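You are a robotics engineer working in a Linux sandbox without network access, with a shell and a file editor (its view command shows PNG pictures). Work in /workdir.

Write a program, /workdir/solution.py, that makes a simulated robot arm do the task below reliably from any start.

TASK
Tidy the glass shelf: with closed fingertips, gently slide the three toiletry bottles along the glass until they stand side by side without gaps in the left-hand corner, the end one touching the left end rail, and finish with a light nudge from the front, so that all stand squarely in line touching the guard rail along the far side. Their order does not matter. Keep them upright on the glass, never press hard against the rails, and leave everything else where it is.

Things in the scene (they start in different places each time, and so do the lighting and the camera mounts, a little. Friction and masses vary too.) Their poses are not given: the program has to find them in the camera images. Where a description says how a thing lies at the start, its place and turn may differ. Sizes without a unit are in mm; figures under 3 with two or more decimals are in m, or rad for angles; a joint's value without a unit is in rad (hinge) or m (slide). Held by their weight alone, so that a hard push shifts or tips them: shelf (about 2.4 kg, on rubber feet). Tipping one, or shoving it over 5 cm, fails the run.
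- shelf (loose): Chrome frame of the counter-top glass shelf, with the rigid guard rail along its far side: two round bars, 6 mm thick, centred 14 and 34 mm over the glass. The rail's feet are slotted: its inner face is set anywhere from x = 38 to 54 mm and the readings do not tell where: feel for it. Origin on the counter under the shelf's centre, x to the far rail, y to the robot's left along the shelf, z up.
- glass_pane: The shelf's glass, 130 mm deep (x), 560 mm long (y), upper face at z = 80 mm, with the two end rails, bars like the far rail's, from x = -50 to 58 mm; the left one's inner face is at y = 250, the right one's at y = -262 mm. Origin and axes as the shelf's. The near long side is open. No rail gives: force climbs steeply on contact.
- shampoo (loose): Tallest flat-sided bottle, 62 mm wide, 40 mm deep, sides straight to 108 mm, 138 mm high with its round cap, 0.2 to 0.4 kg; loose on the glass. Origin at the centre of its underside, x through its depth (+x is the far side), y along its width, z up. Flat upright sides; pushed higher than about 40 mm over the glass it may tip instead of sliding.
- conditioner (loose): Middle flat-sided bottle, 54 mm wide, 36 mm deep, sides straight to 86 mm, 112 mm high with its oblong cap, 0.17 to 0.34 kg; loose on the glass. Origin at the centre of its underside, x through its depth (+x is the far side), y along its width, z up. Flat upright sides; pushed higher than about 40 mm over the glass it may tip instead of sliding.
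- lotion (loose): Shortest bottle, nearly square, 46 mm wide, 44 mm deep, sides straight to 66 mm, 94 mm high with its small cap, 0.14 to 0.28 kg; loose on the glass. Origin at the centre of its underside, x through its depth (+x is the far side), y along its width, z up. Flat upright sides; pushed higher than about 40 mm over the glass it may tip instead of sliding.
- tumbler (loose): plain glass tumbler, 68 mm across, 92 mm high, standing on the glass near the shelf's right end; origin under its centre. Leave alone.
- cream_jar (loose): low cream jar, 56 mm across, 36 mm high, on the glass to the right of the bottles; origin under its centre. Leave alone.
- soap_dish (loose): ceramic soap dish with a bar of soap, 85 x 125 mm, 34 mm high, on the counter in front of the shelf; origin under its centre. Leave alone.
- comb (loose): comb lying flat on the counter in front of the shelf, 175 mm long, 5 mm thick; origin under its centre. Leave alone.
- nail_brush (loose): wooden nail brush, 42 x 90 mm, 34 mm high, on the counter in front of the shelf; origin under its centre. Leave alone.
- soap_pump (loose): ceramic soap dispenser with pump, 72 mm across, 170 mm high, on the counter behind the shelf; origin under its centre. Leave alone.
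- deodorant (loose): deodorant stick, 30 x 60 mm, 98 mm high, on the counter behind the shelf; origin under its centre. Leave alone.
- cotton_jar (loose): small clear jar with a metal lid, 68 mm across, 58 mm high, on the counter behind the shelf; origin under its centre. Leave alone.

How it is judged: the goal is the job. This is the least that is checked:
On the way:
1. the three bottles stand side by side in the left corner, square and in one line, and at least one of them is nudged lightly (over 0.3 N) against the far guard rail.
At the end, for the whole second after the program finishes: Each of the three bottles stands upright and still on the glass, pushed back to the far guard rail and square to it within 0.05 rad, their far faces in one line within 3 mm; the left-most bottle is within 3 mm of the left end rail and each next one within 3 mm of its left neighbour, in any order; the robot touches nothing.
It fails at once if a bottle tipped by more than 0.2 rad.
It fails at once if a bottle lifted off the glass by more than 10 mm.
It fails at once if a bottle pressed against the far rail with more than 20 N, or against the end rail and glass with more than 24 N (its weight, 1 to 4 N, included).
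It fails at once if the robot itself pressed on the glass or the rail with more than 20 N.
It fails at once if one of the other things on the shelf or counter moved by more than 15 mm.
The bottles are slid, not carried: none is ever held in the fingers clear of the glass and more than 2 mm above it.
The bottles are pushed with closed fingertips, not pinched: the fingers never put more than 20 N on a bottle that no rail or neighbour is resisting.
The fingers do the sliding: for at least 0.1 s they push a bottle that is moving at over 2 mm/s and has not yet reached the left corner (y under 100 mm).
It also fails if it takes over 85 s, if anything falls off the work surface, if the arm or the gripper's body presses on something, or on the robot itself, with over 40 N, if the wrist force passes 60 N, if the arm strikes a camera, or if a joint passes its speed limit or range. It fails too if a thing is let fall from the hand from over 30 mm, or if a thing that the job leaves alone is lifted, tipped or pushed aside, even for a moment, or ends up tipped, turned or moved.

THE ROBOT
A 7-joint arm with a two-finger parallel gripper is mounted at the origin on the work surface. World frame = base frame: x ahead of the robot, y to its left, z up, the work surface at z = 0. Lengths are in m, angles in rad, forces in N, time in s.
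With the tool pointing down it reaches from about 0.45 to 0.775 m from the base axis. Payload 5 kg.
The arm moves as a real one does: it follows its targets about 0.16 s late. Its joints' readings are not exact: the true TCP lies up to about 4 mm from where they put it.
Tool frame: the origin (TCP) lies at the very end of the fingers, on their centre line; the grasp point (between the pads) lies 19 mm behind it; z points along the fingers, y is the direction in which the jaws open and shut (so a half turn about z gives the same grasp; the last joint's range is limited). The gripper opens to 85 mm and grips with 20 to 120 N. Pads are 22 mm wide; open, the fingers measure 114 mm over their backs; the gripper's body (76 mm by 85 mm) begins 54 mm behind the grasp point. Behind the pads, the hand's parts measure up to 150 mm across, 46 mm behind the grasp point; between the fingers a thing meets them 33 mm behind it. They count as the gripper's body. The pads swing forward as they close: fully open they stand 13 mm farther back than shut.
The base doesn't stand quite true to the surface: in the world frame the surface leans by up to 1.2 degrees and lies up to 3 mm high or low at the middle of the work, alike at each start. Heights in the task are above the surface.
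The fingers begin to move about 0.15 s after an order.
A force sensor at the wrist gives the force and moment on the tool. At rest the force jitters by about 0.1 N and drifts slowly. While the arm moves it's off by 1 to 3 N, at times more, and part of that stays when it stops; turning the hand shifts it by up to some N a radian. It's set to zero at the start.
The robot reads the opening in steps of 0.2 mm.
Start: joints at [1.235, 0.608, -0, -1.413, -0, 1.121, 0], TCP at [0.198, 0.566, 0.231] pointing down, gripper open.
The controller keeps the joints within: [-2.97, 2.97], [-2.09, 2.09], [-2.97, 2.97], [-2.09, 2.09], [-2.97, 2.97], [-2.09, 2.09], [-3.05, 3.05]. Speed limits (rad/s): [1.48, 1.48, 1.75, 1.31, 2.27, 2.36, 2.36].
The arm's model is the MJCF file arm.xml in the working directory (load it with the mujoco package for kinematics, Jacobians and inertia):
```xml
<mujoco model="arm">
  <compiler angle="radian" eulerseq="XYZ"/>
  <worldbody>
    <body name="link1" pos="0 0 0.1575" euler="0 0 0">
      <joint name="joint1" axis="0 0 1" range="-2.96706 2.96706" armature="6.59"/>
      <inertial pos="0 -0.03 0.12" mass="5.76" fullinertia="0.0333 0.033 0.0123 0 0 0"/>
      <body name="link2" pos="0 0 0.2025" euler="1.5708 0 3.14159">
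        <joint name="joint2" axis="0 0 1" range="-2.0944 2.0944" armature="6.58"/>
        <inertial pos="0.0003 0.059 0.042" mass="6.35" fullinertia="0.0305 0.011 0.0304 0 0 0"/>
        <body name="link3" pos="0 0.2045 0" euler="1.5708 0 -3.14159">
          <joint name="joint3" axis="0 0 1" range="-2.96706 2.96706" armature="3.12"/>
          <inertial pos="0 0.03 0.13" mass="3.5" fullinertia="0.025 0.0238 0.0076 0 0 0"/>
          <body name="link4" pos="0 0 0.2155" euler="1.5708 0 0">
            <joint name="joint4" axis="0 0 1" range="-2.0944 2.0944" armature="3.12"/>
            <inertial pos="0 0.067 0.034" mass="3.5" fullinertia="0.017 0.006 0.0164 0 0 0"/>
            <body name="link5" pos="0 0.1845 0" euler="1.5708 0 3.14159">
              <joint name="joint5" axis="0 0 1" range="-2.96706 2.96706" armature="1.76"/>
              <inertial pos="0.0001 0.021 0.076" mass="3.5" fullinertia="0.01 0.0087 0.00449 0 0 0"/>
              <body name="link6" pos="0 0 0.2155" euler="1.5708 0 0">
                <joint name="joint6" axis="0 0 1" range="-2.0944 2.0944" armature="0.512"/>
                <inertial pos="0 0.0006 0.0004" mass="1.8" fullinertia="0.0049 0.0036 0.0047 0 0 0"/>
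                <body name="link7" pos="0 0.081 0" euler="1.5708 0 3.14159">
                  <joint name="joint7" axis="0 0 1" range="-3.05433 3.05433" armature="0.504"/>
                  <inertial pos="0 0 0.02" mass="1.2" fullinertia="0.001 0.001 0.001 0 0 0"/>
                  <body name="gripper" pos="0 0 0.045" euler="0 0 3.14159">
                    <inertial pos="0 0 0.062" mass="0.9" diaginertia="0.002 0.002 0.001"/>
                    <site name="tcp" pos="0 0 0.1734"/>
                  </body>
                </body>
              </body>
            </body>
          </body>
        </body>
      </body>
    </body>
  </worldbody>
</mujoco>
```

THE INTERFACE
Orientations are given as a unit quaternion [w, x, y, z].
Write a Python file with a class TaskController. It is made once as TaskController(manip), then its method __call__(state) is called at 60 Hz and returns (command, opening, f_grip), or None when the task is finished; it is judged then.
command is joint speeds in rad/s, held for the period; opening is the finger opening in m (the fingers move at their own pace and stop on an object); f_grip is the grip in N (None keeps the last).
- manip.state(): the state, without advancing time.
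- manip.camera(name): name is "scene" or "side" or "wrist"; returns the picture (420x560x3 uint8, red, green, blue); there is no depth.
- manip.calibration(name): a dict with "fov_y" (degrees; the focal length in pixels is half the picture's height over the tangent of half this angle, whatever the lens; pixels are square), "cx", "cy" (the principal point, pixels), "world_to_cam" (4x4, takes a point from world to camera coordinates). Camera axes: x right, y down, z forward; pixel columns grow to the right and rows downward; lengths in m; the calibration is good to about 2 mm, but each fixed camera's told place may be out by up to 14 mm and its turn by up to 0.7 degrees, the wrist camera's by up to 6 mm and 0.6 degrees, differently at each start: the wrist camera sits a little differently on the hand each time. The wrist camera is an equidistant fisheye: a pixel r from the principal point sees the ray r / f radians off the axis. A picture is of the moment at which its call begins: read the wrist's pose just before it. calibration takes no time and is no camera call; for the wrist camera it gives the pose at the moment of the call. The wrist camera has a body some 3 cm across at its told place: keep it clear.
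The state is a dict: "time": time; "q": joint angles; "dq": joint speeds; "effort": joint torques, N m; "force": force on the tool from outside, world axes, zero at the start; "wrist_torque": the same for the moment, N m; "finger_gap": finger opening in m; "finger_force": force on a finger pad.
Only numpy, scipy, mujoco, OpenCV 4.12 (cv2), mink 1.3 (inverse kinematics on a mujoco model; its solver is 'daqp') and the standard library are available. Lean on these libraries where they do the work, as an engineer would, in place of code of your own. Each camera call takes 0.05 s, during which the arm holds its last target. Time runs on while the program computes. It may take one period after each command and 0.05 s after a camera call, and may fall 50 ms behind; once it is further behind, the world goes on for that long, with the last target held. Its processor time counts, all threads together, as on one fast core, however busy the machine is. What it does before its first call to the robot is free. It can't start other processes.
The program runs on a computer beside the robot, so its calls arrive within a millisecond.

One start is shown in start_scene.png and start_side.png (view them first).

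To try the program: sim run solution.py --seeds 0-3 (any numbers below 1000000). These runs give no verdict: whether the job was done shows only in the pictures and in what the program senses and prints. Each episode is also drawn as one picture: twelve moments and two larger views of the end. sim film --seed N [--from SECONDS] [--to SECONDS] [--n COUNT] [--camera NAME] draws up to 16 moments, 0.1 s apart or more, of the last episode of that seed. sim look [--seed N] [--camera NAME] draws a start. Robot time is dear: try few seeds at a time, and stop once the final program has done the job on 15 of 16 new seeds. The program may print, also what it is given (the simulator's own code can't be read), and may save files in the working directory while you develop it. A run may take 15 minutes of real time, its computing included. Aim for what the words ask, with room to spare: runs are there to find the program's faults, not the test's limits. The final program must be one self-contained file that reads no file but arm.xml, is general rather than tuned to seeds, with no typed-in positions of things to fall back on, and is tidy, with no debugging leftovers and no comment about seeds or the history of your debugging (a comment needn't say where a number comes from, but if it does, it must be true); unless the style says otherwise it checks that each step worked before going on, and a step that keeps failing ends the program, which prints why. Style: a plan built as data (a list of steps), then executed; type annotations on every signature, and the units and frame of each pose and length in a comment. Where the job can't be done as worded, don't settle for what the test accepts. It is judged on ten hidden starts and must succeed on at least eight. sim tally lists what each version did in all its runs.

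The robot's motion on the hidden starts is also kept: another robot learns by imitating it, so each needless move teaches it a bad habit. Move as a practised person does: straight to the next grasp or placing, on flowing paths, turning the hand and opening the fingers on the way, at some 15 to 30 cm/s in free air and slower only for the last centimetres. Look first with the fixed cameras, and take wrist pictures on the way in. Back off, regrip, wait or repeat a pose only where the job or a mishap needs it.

View /workdir/start_scene.png

View /workdir/start_side.png

```bash
cd /workdir; ls -la; sim --help; sim run --help; sim look --help; sim film --help; nproc; python -V
```

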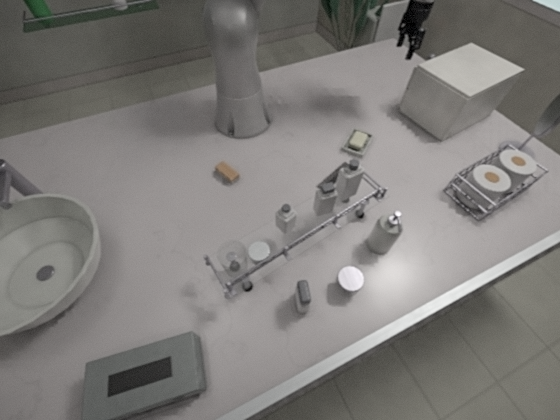

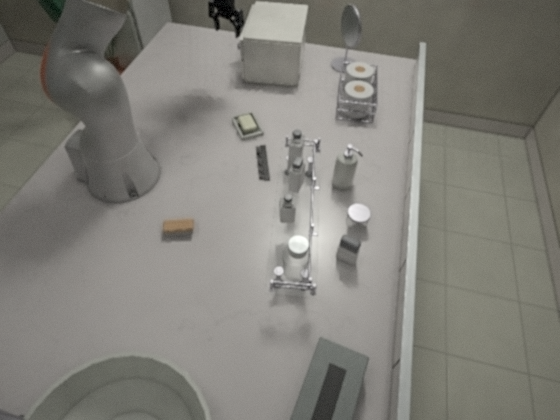

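```text
total 580
drwxr-xr-x  3 agent agent   4096 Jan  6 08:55 .
drwxr-xr-x 23 root  root    4096 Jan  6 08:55 ..
-rw-r--r--  1 agent agent   2247 Jan  1  1970 arm.xml
drwxr-xr-x  2 agent agent   4096 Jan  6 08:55 pics
-rw-r--r--  1 agent agent 292396 Jan  1  1970 start_scene.png
-rw-r--r--  1 agent agent 280881 Jan  1  1970 start_side.png
usage: sim [-h] {run,look,film,tally} ...

positional arguments:
  {run,look,film,tally}

options:
  -h, --help            show this help message and exit
usage: sim run [-h] [--seeds SEEDS] [--film] program

positional arguments:
  program

options:
  -h, --help     show this help message and exit
  --seeds SEEDS
  --film
usage: sim look [-h] [--seed SEED] [--camera CAMERA]

options:
  -h, --help       show this help message and exit
  --seed SEED
  --camera CAMERA
usage: sim film [-h] [--seed SEED] [--from START] [--to STOP] [--n N]
                [--camera CAMERA]

options:
  -h, --help       show this help message and exit
  --seed SEED
  --from START
  --to STOP
  --n N
  --camera CAMERA
4
Python 3.13.15
```

```bash
cd /workdir; for s in 0 1 2 3; do for c in scene side wrist; do sim look --seed $s --camera $c; done; done; ls pics; sim tally; python -c "import matplotlib, PIL; print('ok')"
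```

```text
picture: /workdir/pics/look_1.png
picture: /workdir/pics/look_2.png
picture: /workdir/pics/look_3.png
picture: /workdir/pics/look_4.png
picture: /workdir/pics/look_5.png
picture: /workdir/pics/look_6.png
picture: /workdir/pics/look_7.png
picture: /workdir/pics/look_8.png
picture: /workdir/pics/look_9.png
picture: /workdir/pics/look_10.png
picture: /workdir/pics/look_11.png
picture: /workdir/pics/look_12.png
look_1.png
look_10.png
look_11.png
look_12.png
look_2.png
look_3.png
look_4.png
look_5.png
look_6.png
look_7.png
look_8.png
look_9.png
no runs yet
Traceback (most recent call last):
  File "<string>", line 1, in <module>
    import matplotlib, PIL; print('ok')
    ^^^^^^^^^^^^^^^^^^^^^^
ModuleNotFoundError: No module named 'matplotlib'
```

```bash
cd /workdir; python -c "
import cv2,numpy as np
I=[cv2.imread(f'pics/look_{i}.png') for i in range(1,13)]
print(I[0].shape)
cv2.imwrite('m.png',np.vstack([np.hstack(I[3*k:3*k+3]) for k in range(4)]))"
```

View /workdir/m.png

```text
(420, 560, 3)
```

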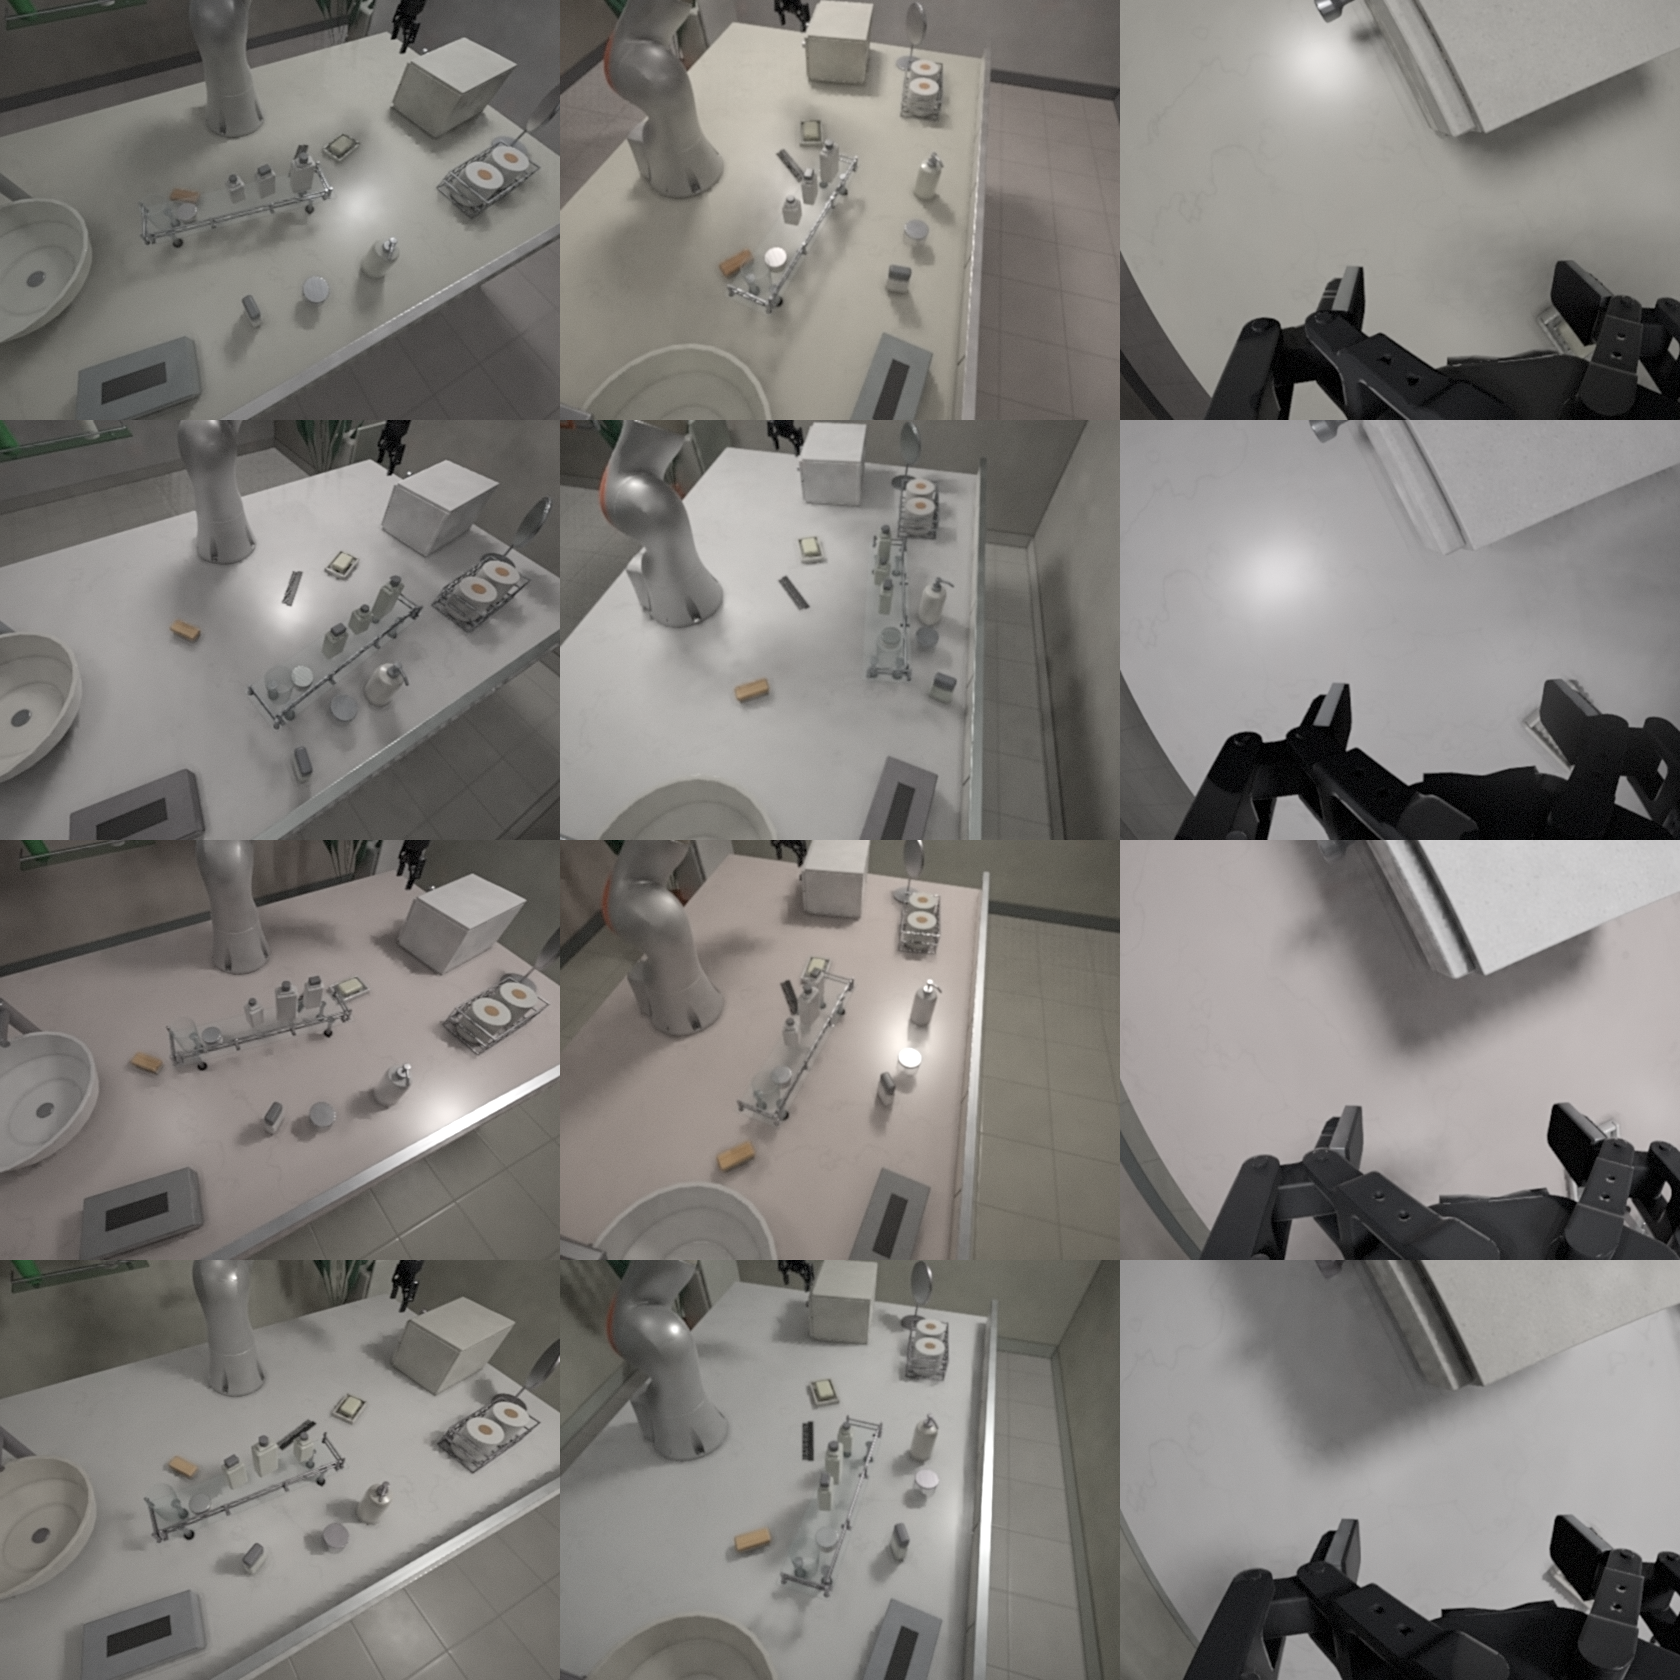

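```bash
cd /workdir; mkdir -p dev data; cat > dev/grab.py <<'E'
import numpy as np, pickle, time, os
class TaskController:
    def __init__(s,m):
        d={}
        for c in ['scene','side','wrist']:
            d[c]=(m.calibration(c),m.camera(c))
            print(c,d[c][0])
        d['state']=m.state(); print(d['state'])
        n=len([f for f in os.listdir('/workdir/data') if f.startswith('g')])
        pickle.dump(d,open(f'/workdir/data/g{n}.pkl','wb'))
    def __call__(s,st): return None
E
time sim run dev/grab.py --seeds 0-0; ls data
python -c "
import cv2,numpy as np
I=[cv2.imread(f'pics/look_{i}.png') for i in range(1,13)]
f=lambda im,x,y: cv2.resize(im[y:y+200,x:x+250],None,fx=4,fy=4,interpolation=cv2.INTER_CUBIC)
cv2.imwrite('m.png',np.vstack([np.hstack([f(I[0],110,100),f(I[1],120,120)]),np.hstack([f(I[9],130,120),f(I[10],150,140)])]))"
```

View /workdir/m.png

```text
seed 0: ran (1.45 s)
  peaks (forces smoothed over 0.04 s; joint_speed as a share of its limit): {'wrist_N': 0.03, 'joint_speed': 0.0}
  printed:
    scene {'fov_y': 74.0, 'cx': 279.9503258630071, 'cy': 211.37067283603844, 'world_to_cam': array([[ 0.44743108,  0.89428892,  0.00726391, -0.18480365],
           [ 0.7575936 , -0.37469839, -0.53446519, -0.37491416],
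           [-0.47524452,  0.24463943, -0.84515927,  1.15342389],
           [ 0.        ,  0.        ,  0.        ,  1.        ]])}
    side {'fov_y': 56.21979462265466, 'cx': 277.5002208394011, 'cy': 205.40934891118806, 'world_to_cam': array([[ 0.96492056,  0.26238523,  0.00907242, -0.49914744],
           [ 0.20870315, -0.74562334, -0.63284187, -0.11212141],
           [-0.15928376,  0.61253557, -0.77422791,  1.32030853],
           [ 0.        ,  0.        ,  0.        ,  1.        ]])}
    wrist {'fov_y': 64.0104897436001, 'cx': 281.2792443990736, 'cy': 206.98815046065923, 'world_to_cam': array([[ 9.44204204e-01, -3.29360065e-01,  6.07830362e-04,
             2.48476564e-02],
           [-3.18314137e-01, -9.12060859e-01,  2.58497776e-01,
             5.46019552e-01],
           [-8.45844659e-02, -2.44268167e-01, -9.66011662e-01,
             5.31856416e-01],
           [ 0.00000000e+00,  0.00000000e+00,  0.00000000e+00,
             1.00000000e+00]])}
    {'time': 0.15, 'q': array([ 1.23503889e+00,  6.07805247e-01, -4.53007314e-06, -1.41317151e+00,
           -3.59729461e-05,  1.12059739e+00,  8.20634912e-06]), 'dq': array([-1.25119657e-03,  5.64611356e-04, -6.81093126e-04, -1.28960987e-05,
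            8.85480423e-05, -9.04010540e-04, -1.03053253e-03]), 'effort': array([ 5.65189138e-01, -5.82335290e+01, -9.77514536e-02,  2.38329412e+01,
           -6.03166245e-01,  3.77920194e-03,  2.18605277e-03]), 'force': array([-0.02569311,  0.10668017, -0.06439682]), 'wrist_torque': array([ 0.00592033,  0.0026943 , -0.00078548]), 'finger_force': 0.0, 'finger_gap': 0.085459}
1 run
g0.pkl

real	0m11.193s
user	0m0.044s
sys	0m0.000s
```

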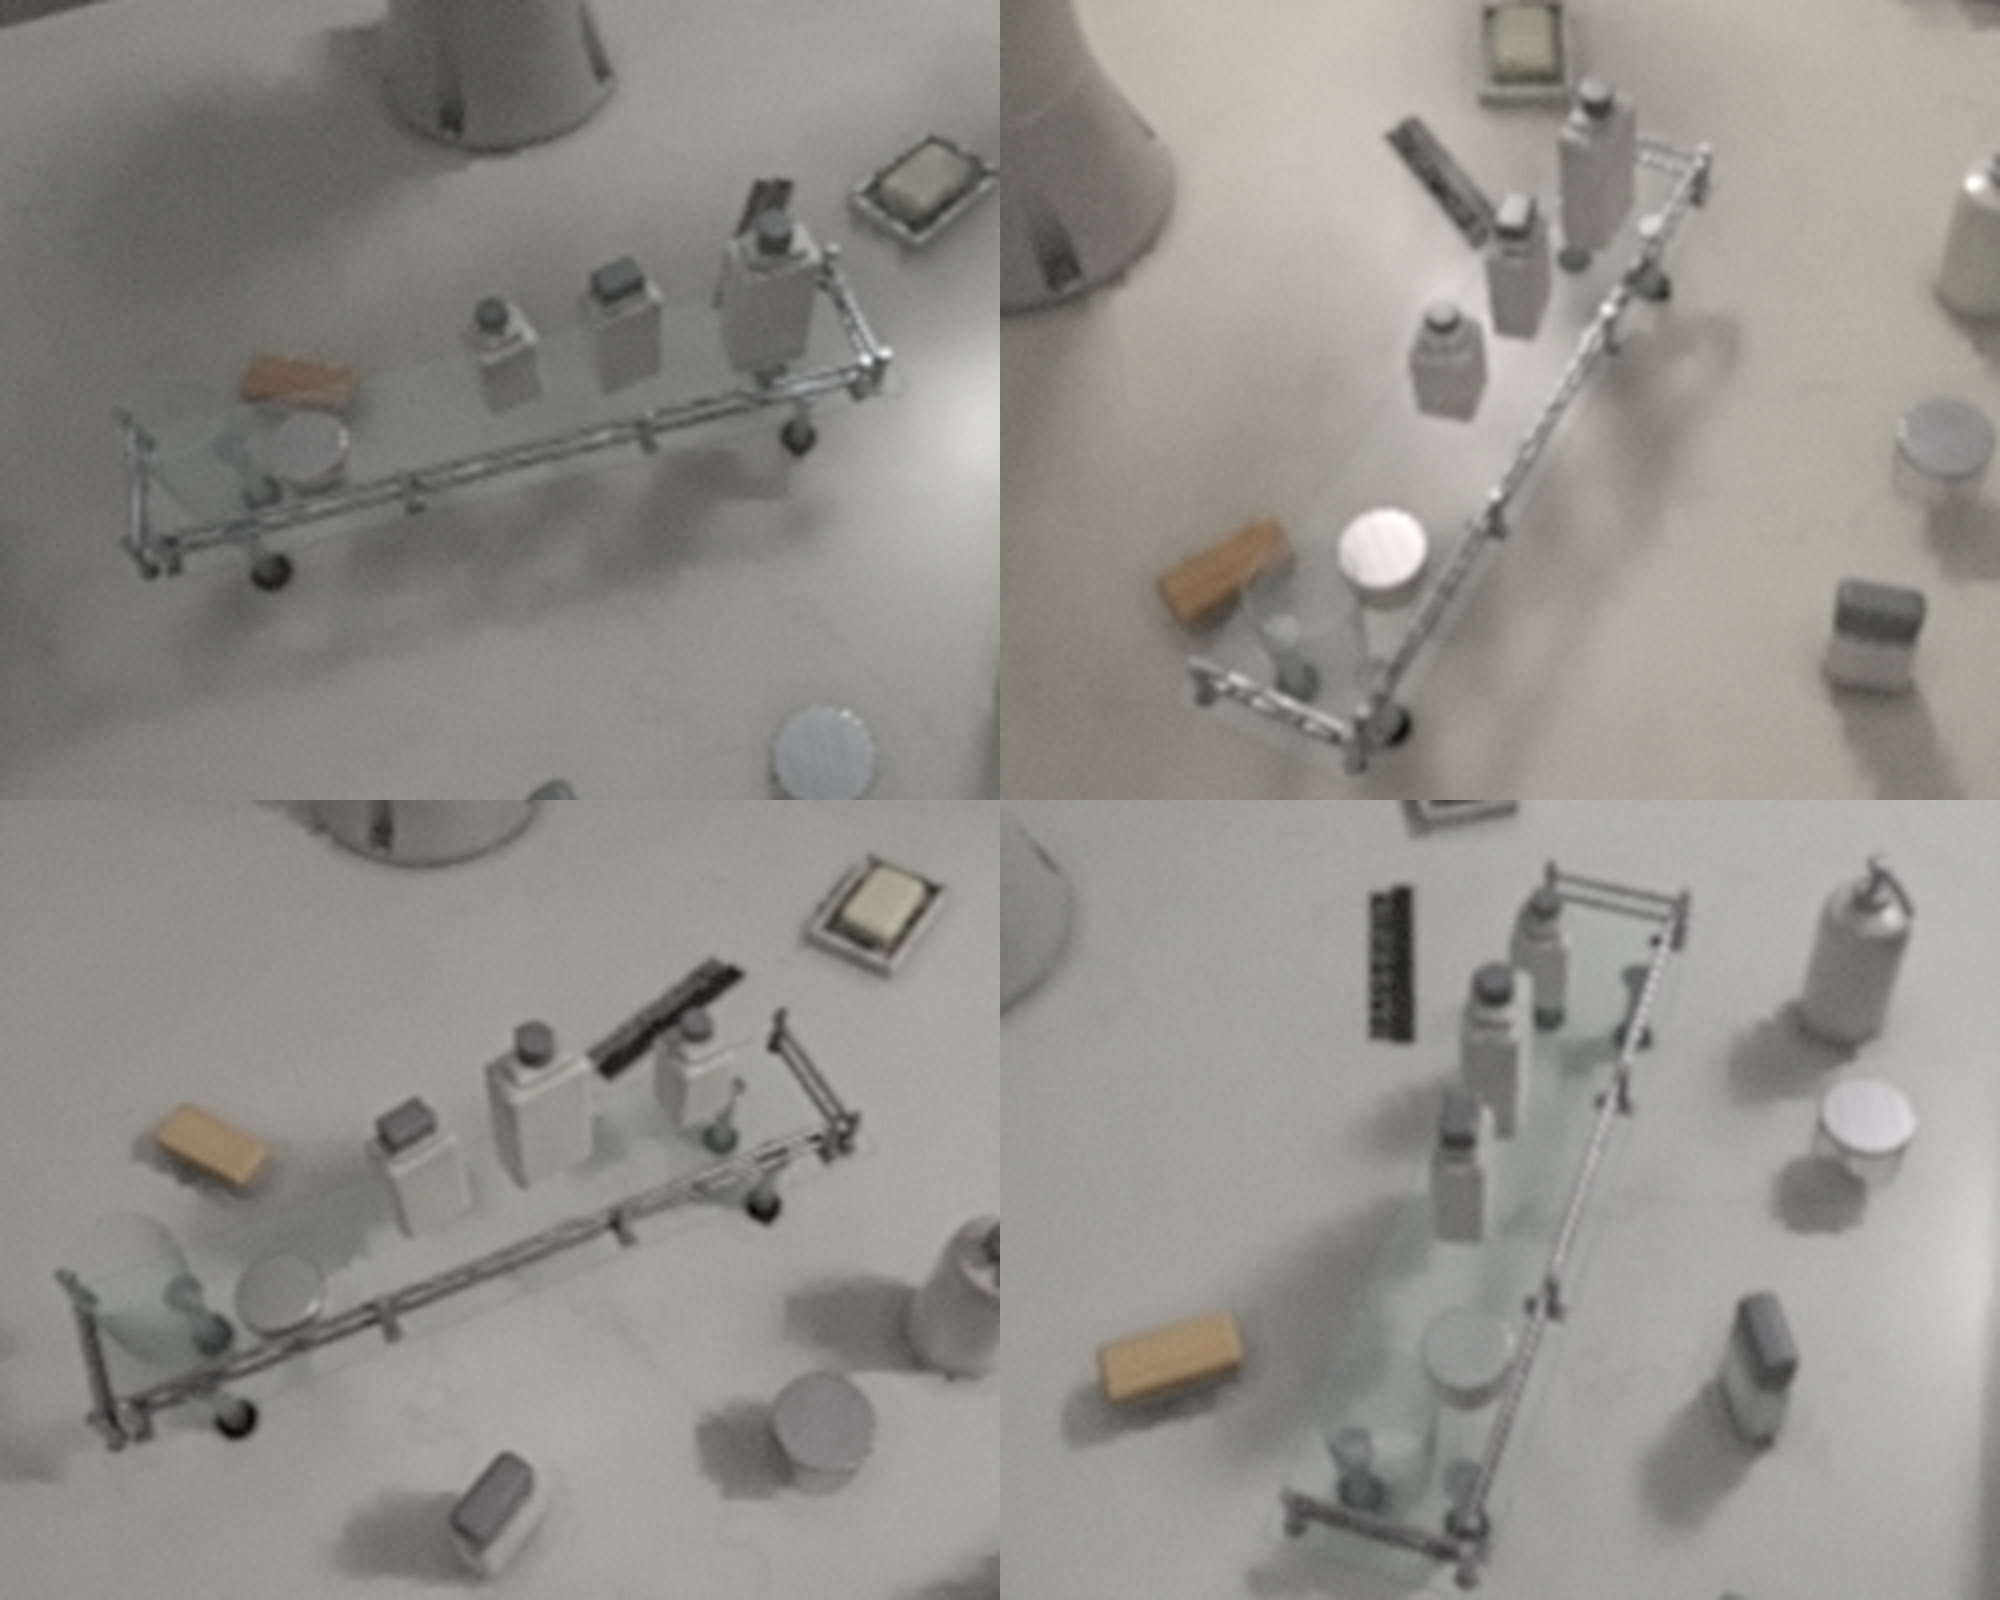

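```bash
cd /workdir; sed -i "s/; print(d\['state'\])//; /print(c,/d" dev/grab.py; for s in 1 2 3 4 5 6 7 8 9 10 11; do sim run dev/grab.py --seeds $s-$s | head -1; done; ls data
cat > dev/k.py <<'E'
import pickle,numpy as np,mujoco
np.set_printoptions(precision=4,suppress=True)
m=mujoco.MjModel.from_xml_path('arm.xml');d=mujoco.MjData(m)
for i in range(12):
    g=pickle.load(open(f'data/g{i}.pkl','rb'))
    d.qpos[:]=g['state']['q'];mujoco.mj_forward(m,d)
    T=np.eye(4);T[:3,:3]=d.site_xmat[0].reshape(3,3);T[:3,3]=d.site_xpos[0]
    C=np.linalg.inv(g['wrist'][0]['world_to_cam']@T)
    if i<2: print(T,C)
    print(C[:3,3],[ (np.linalg.inv(g[c][0]['world_to_cam'])[:3,3],round(g[c][0]['fov_y'],1)) for c in ['scene','side']],g['wrist'][0]['fov_y'])
E
python dev/k.py
```

```text
seed 1: ran (1.45 s)
seed 2: ran (1.45 s)
seed 3: ran (1.45 s)
seed 4: ran (1.45 s)
seed 5: ran (1.45 s)
seed 6: ran (1.45 s)
seed 7: ran (1.45 s)
seed 8: ran (1.45 s)
seed 9: ran (1.45 s)
seed 10: ran (1.45 s)
seed 11: ran (1.45 s)
g0.pkl
g1.pkl
g10.pkl
g11.pkl
g2.pkl
g3.pkl
g4.pkl
g5.pkl
g6.pkl
g7.pkl
g8.pkl
g9.pkl
[[ 0.3295  0.9442  0.      0.1977]
 [ 0.9442 -0.3295  0.      0.5665]
 [ 0.      0.     -1.      0.2313]
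 [ 0.      0.      0.      1.    ]] [[ 0.0001 -0.966  -0.2585  0.0649]
 [ 1.     -0.      0.0006 -0.0252]
 [-0.0006 -0.2585  0.966  -0.1413]
 [ 0.      0.      0.      1.    ]]
[ 0.0649 -0.0252 -0.1413] [(array([ 0.9149, -0.2574,  0.7758]), 74.0), (array([ 0.7153, -0.7614,  0.9558]), 56.2)] 64.0104897436001
[[ 0.3295  0.9441  0.      0.1977]
 [ 0.9441 -0.3295  0.      0.5665]
 [ 0.      0.     -1.      0.2313]
 [ 0.      0.      0.      1.    ]] [[ 0.0002 -0.966  -0.2585  0.065 ]
 [ 1.      0.      0.0006 -0.0252]
 [-0.0006 -0.2585  0.966  -0.1413]
 [ 0.      0.      0.      1.    ]]
[ 0.065  -0.0252 -0.1413] [(array([ 0.9216, -0.2766,  0.7299]), 74.0), (array([ 0.715 , -0.7478,  0.9711]), 56.2)] 64.0104897436001
[ 0.065  -0.0251 -0.1413] [(array([ 0.9318, -0.2449,  0.7537]), 74.0), (array([ 0.7133, -0.7389,  0.9943]), 56.2)] 64.0104897436001
[ 0.065  -0.0251 -0.1414] [(array([ 0.9336, -0.2585,  0.7557]), 74.0), (array([ 0.6947, -0.7298,  0.96  ]), 56.2)] 64.0104897436001
[ 0.0649 -0.0252 -0.1413] [(array([ 0.9303, -0.2358,  0.762 ]), 74.0), (array([ 0.7301, -0.7777,  0.9861]), 56.2)] 64.0104897436001
[ 0.0649 -0.0252 -0.1413] [(array([ 0.9252, -0.2646,  0.7585]), 74.0), (array([ 0.6935, -0.7519,  0.9808]), 56.2)] 64.0104897436001
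[ 0.065  -0.0252 -0.1413] [(array([ 0.9185, -0.2565,  0.7672]), 74.0), (array([ 0.712 , -0.7532,  0.9753]), 56.2)] 64.0104897436001
[ 0.065  -0.0252 -0.1413] [(array([ 0.9074, -0.2681,  0.7317]), 74.0), (array([ 0.6947, -0.7611,  0.9809]), 56.2)] 64.0104897436001
[ 0.0649 -0.0252 -0.1413] [(array([ 0.9532, -0.2535,  0.7314]), 74.0), (array([ 0.7273, -0.764 ,  1.0001]), 56.2)] 64.0104897436001
[ 0.0649 -0.0253 -0.1413] [(array([ 0.9178, -0.2461,  0.7447]), 74.0), (array([ 0.7268, -0.7422,  0.9758]), 56.2)] 64.0104897436001
[ 0.0649 -0.0252 -0.1413] [(array([ 0.9181, -0.2453,  0.7578]), 74.0), (array([ 0.7313, -0.7355,  1.0002]), 56.2)] 64.0104897436001
[ 0.065  -0.0252 -0.1413] [(array([ 0.9083, -0.2389,  0.7546]), 74.0), (array([ 0.7245, -0.764 ,  1.0072]), 56.2)] 64.0104897436001
```

```bash
cd /workdir; cat > dev/coarse.py <<'E'
import numpy as np, cv2
from scipy.ndimage import maximum_filter
def proj(cal,P,fish=False):
    T=cal['world_to_cam'];p=P@T[:3,:3].T+T[:3,3];f=210/np.tan(np.radians(cal['fov_y'])/2)
    if fish:
        r=np.hypot(p[...,0],p[...,1])+1e-12;k=np.arctan2(r,p[...,2])/r
    else:k=1/p[...,2]
    return p[...,:2]*(f*k)[...,None]+[cal['cx'],cal['cy']]
def Rz(a): return np.array([[np.cos(a),-np.sin(a),0],[np.sin(a),np.cos(a),0],[0,0,1]])
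def find_shelf(views):
    c=0.003;nx,ny=200,330;mid=np.array([.58,0,0]);best=(-1e9,)
    L=[np.log(cv2.cvtColor(im,cv2.COLOR_RGB2GRAY).astype(np.float32)+10) for _,im in views]
    for yaw in np.arange(-.7,.7,.02):
        R=Rz(yaw);tot=0
        for (cal,_),g in zip(views,L):
            ij=np.array([[0,0],[nx,0],[nx,ny],[0,ny]],np.float32)
            P=np.c_[(ij-[nx/2,ny/2])*c,np.full(4,.104)]@R.T+mid
            H=cv2.getPerspectiveTransform(ij,proj(cal,P).astype(np.float32))
            w=cv2.warpPerspective(g,H,(nx,ny),flags=cv2.INTER_LINEAR|cv2.WARP_INVERSE_MAP,borderMode=cv2.BORDER_REPLICATE)
            ax=np.abs(cv2.Sobel(cv2.blur(w,(1,5)),-1,2,0,ksize=3));ay=np.abs(cv2.Sobel(cv2.blur(w,(5,1)),-1,0,2,ksize=3))
            ax=cv2.blur(ax,(5,3));ay=cv2.blur(ay,(3,5))
            e=(ax-ay)/(ax+ay+.15)
            far=cv2.blur(e,(1,171));end=cv2.blur(-e,(33,1))
            s=2*np.roll(far,(2,-16),(0,1))+np.roll(end,(-84,0),(0,1))+np.roll(end,(88,0),(0,1))
            tot=tot+cv2.dilate(s,np.ones((5,5)))+.3*s
        tot=tot[90:-90,25:-25]
        j,i=np.unravel_index(tot.argmax(),tot.shape)
        if tot[j,i]>best[0]: best=(tot[j,i],*(R@[(i+25-nx/2)*c,(j+90-ny/2)*c,0]+mid)[:2],yaw)
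    return np.array(best)
if __name__=='__main__':
    import pickle,time
    cv2.setNumThreads(1);out=[]
    for i in range(12):
        g=pickle.load(open(f'data/g{i}.pkl','rb'));V=[g['scene'],g['side']]
        t=time.time();b=find_shelf(V);print(i,b.round(3),time.time()-t)
        for cal,im in V:
            c=proj(cal,np.array([b[1],b[2],.1])).astype(int);im=cv2.resize(im[...,::-1],None,fx=2,fy=2,interpolation=cv2.INTER_CUBIC)
            for z in(.114,):
                P=np.array([[-.05,.253,z],[.049,.253,z],[.049,-.265,z],[-.05,-.265,z]])@Rz(b[3]).T+[b[1],b[2],0]
                cv2.polylines(im,[(proj(cal,P)*2+.5).astype(int)],False,(0,0,255))
            out.append(cv2.getRectSubPix(im,(480,400),(2.*c[0],2.*c[1]-20)))
    cv2.imwrite('m.png',np.vstack([np.hstack(out[4*k:4*k+4]) for k in range(6)]))
E
python dev/coarse.py
```

View /workdir/m.png

```text
0 [ 3.441  0.455 -0.15  -0.16 ] 0.4885845184326172
1 [4.036 0.666 0.072 0.16 ] 0.41562342643737793
2 [ 3.906  0.453 -0.078 -0.12 ] 0.459827184677124
3 [ 4.624  0.559 -0.162 -0.02 ] 0.4744586944580078
4 [ 4.8    0.686 -0.109 -0.14 ] 0.5042440891265869
5 [ 3.846  0.544  0.008 -0.06 ] 0.5935995578765869
6 [ 4.488  0.518 -0.124 -0.04 ] 0.46410560607910156
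7 [ 3.75   0.572  0.007 -0.1  ] 0.45674562454223633
8 [ 3.888  0.458 -0.048  0.1  ] 0.46274256706237793
9 [ 4.031  0.491 -0.048  0.1  ] 0.4088718891143799
10 [ 4.284  0.577 -0.123 -0.1  ] 0.40946245193481445
11 [ 4.173  0.565 -0.077 -0.04 ] 0.39240360260009766
```

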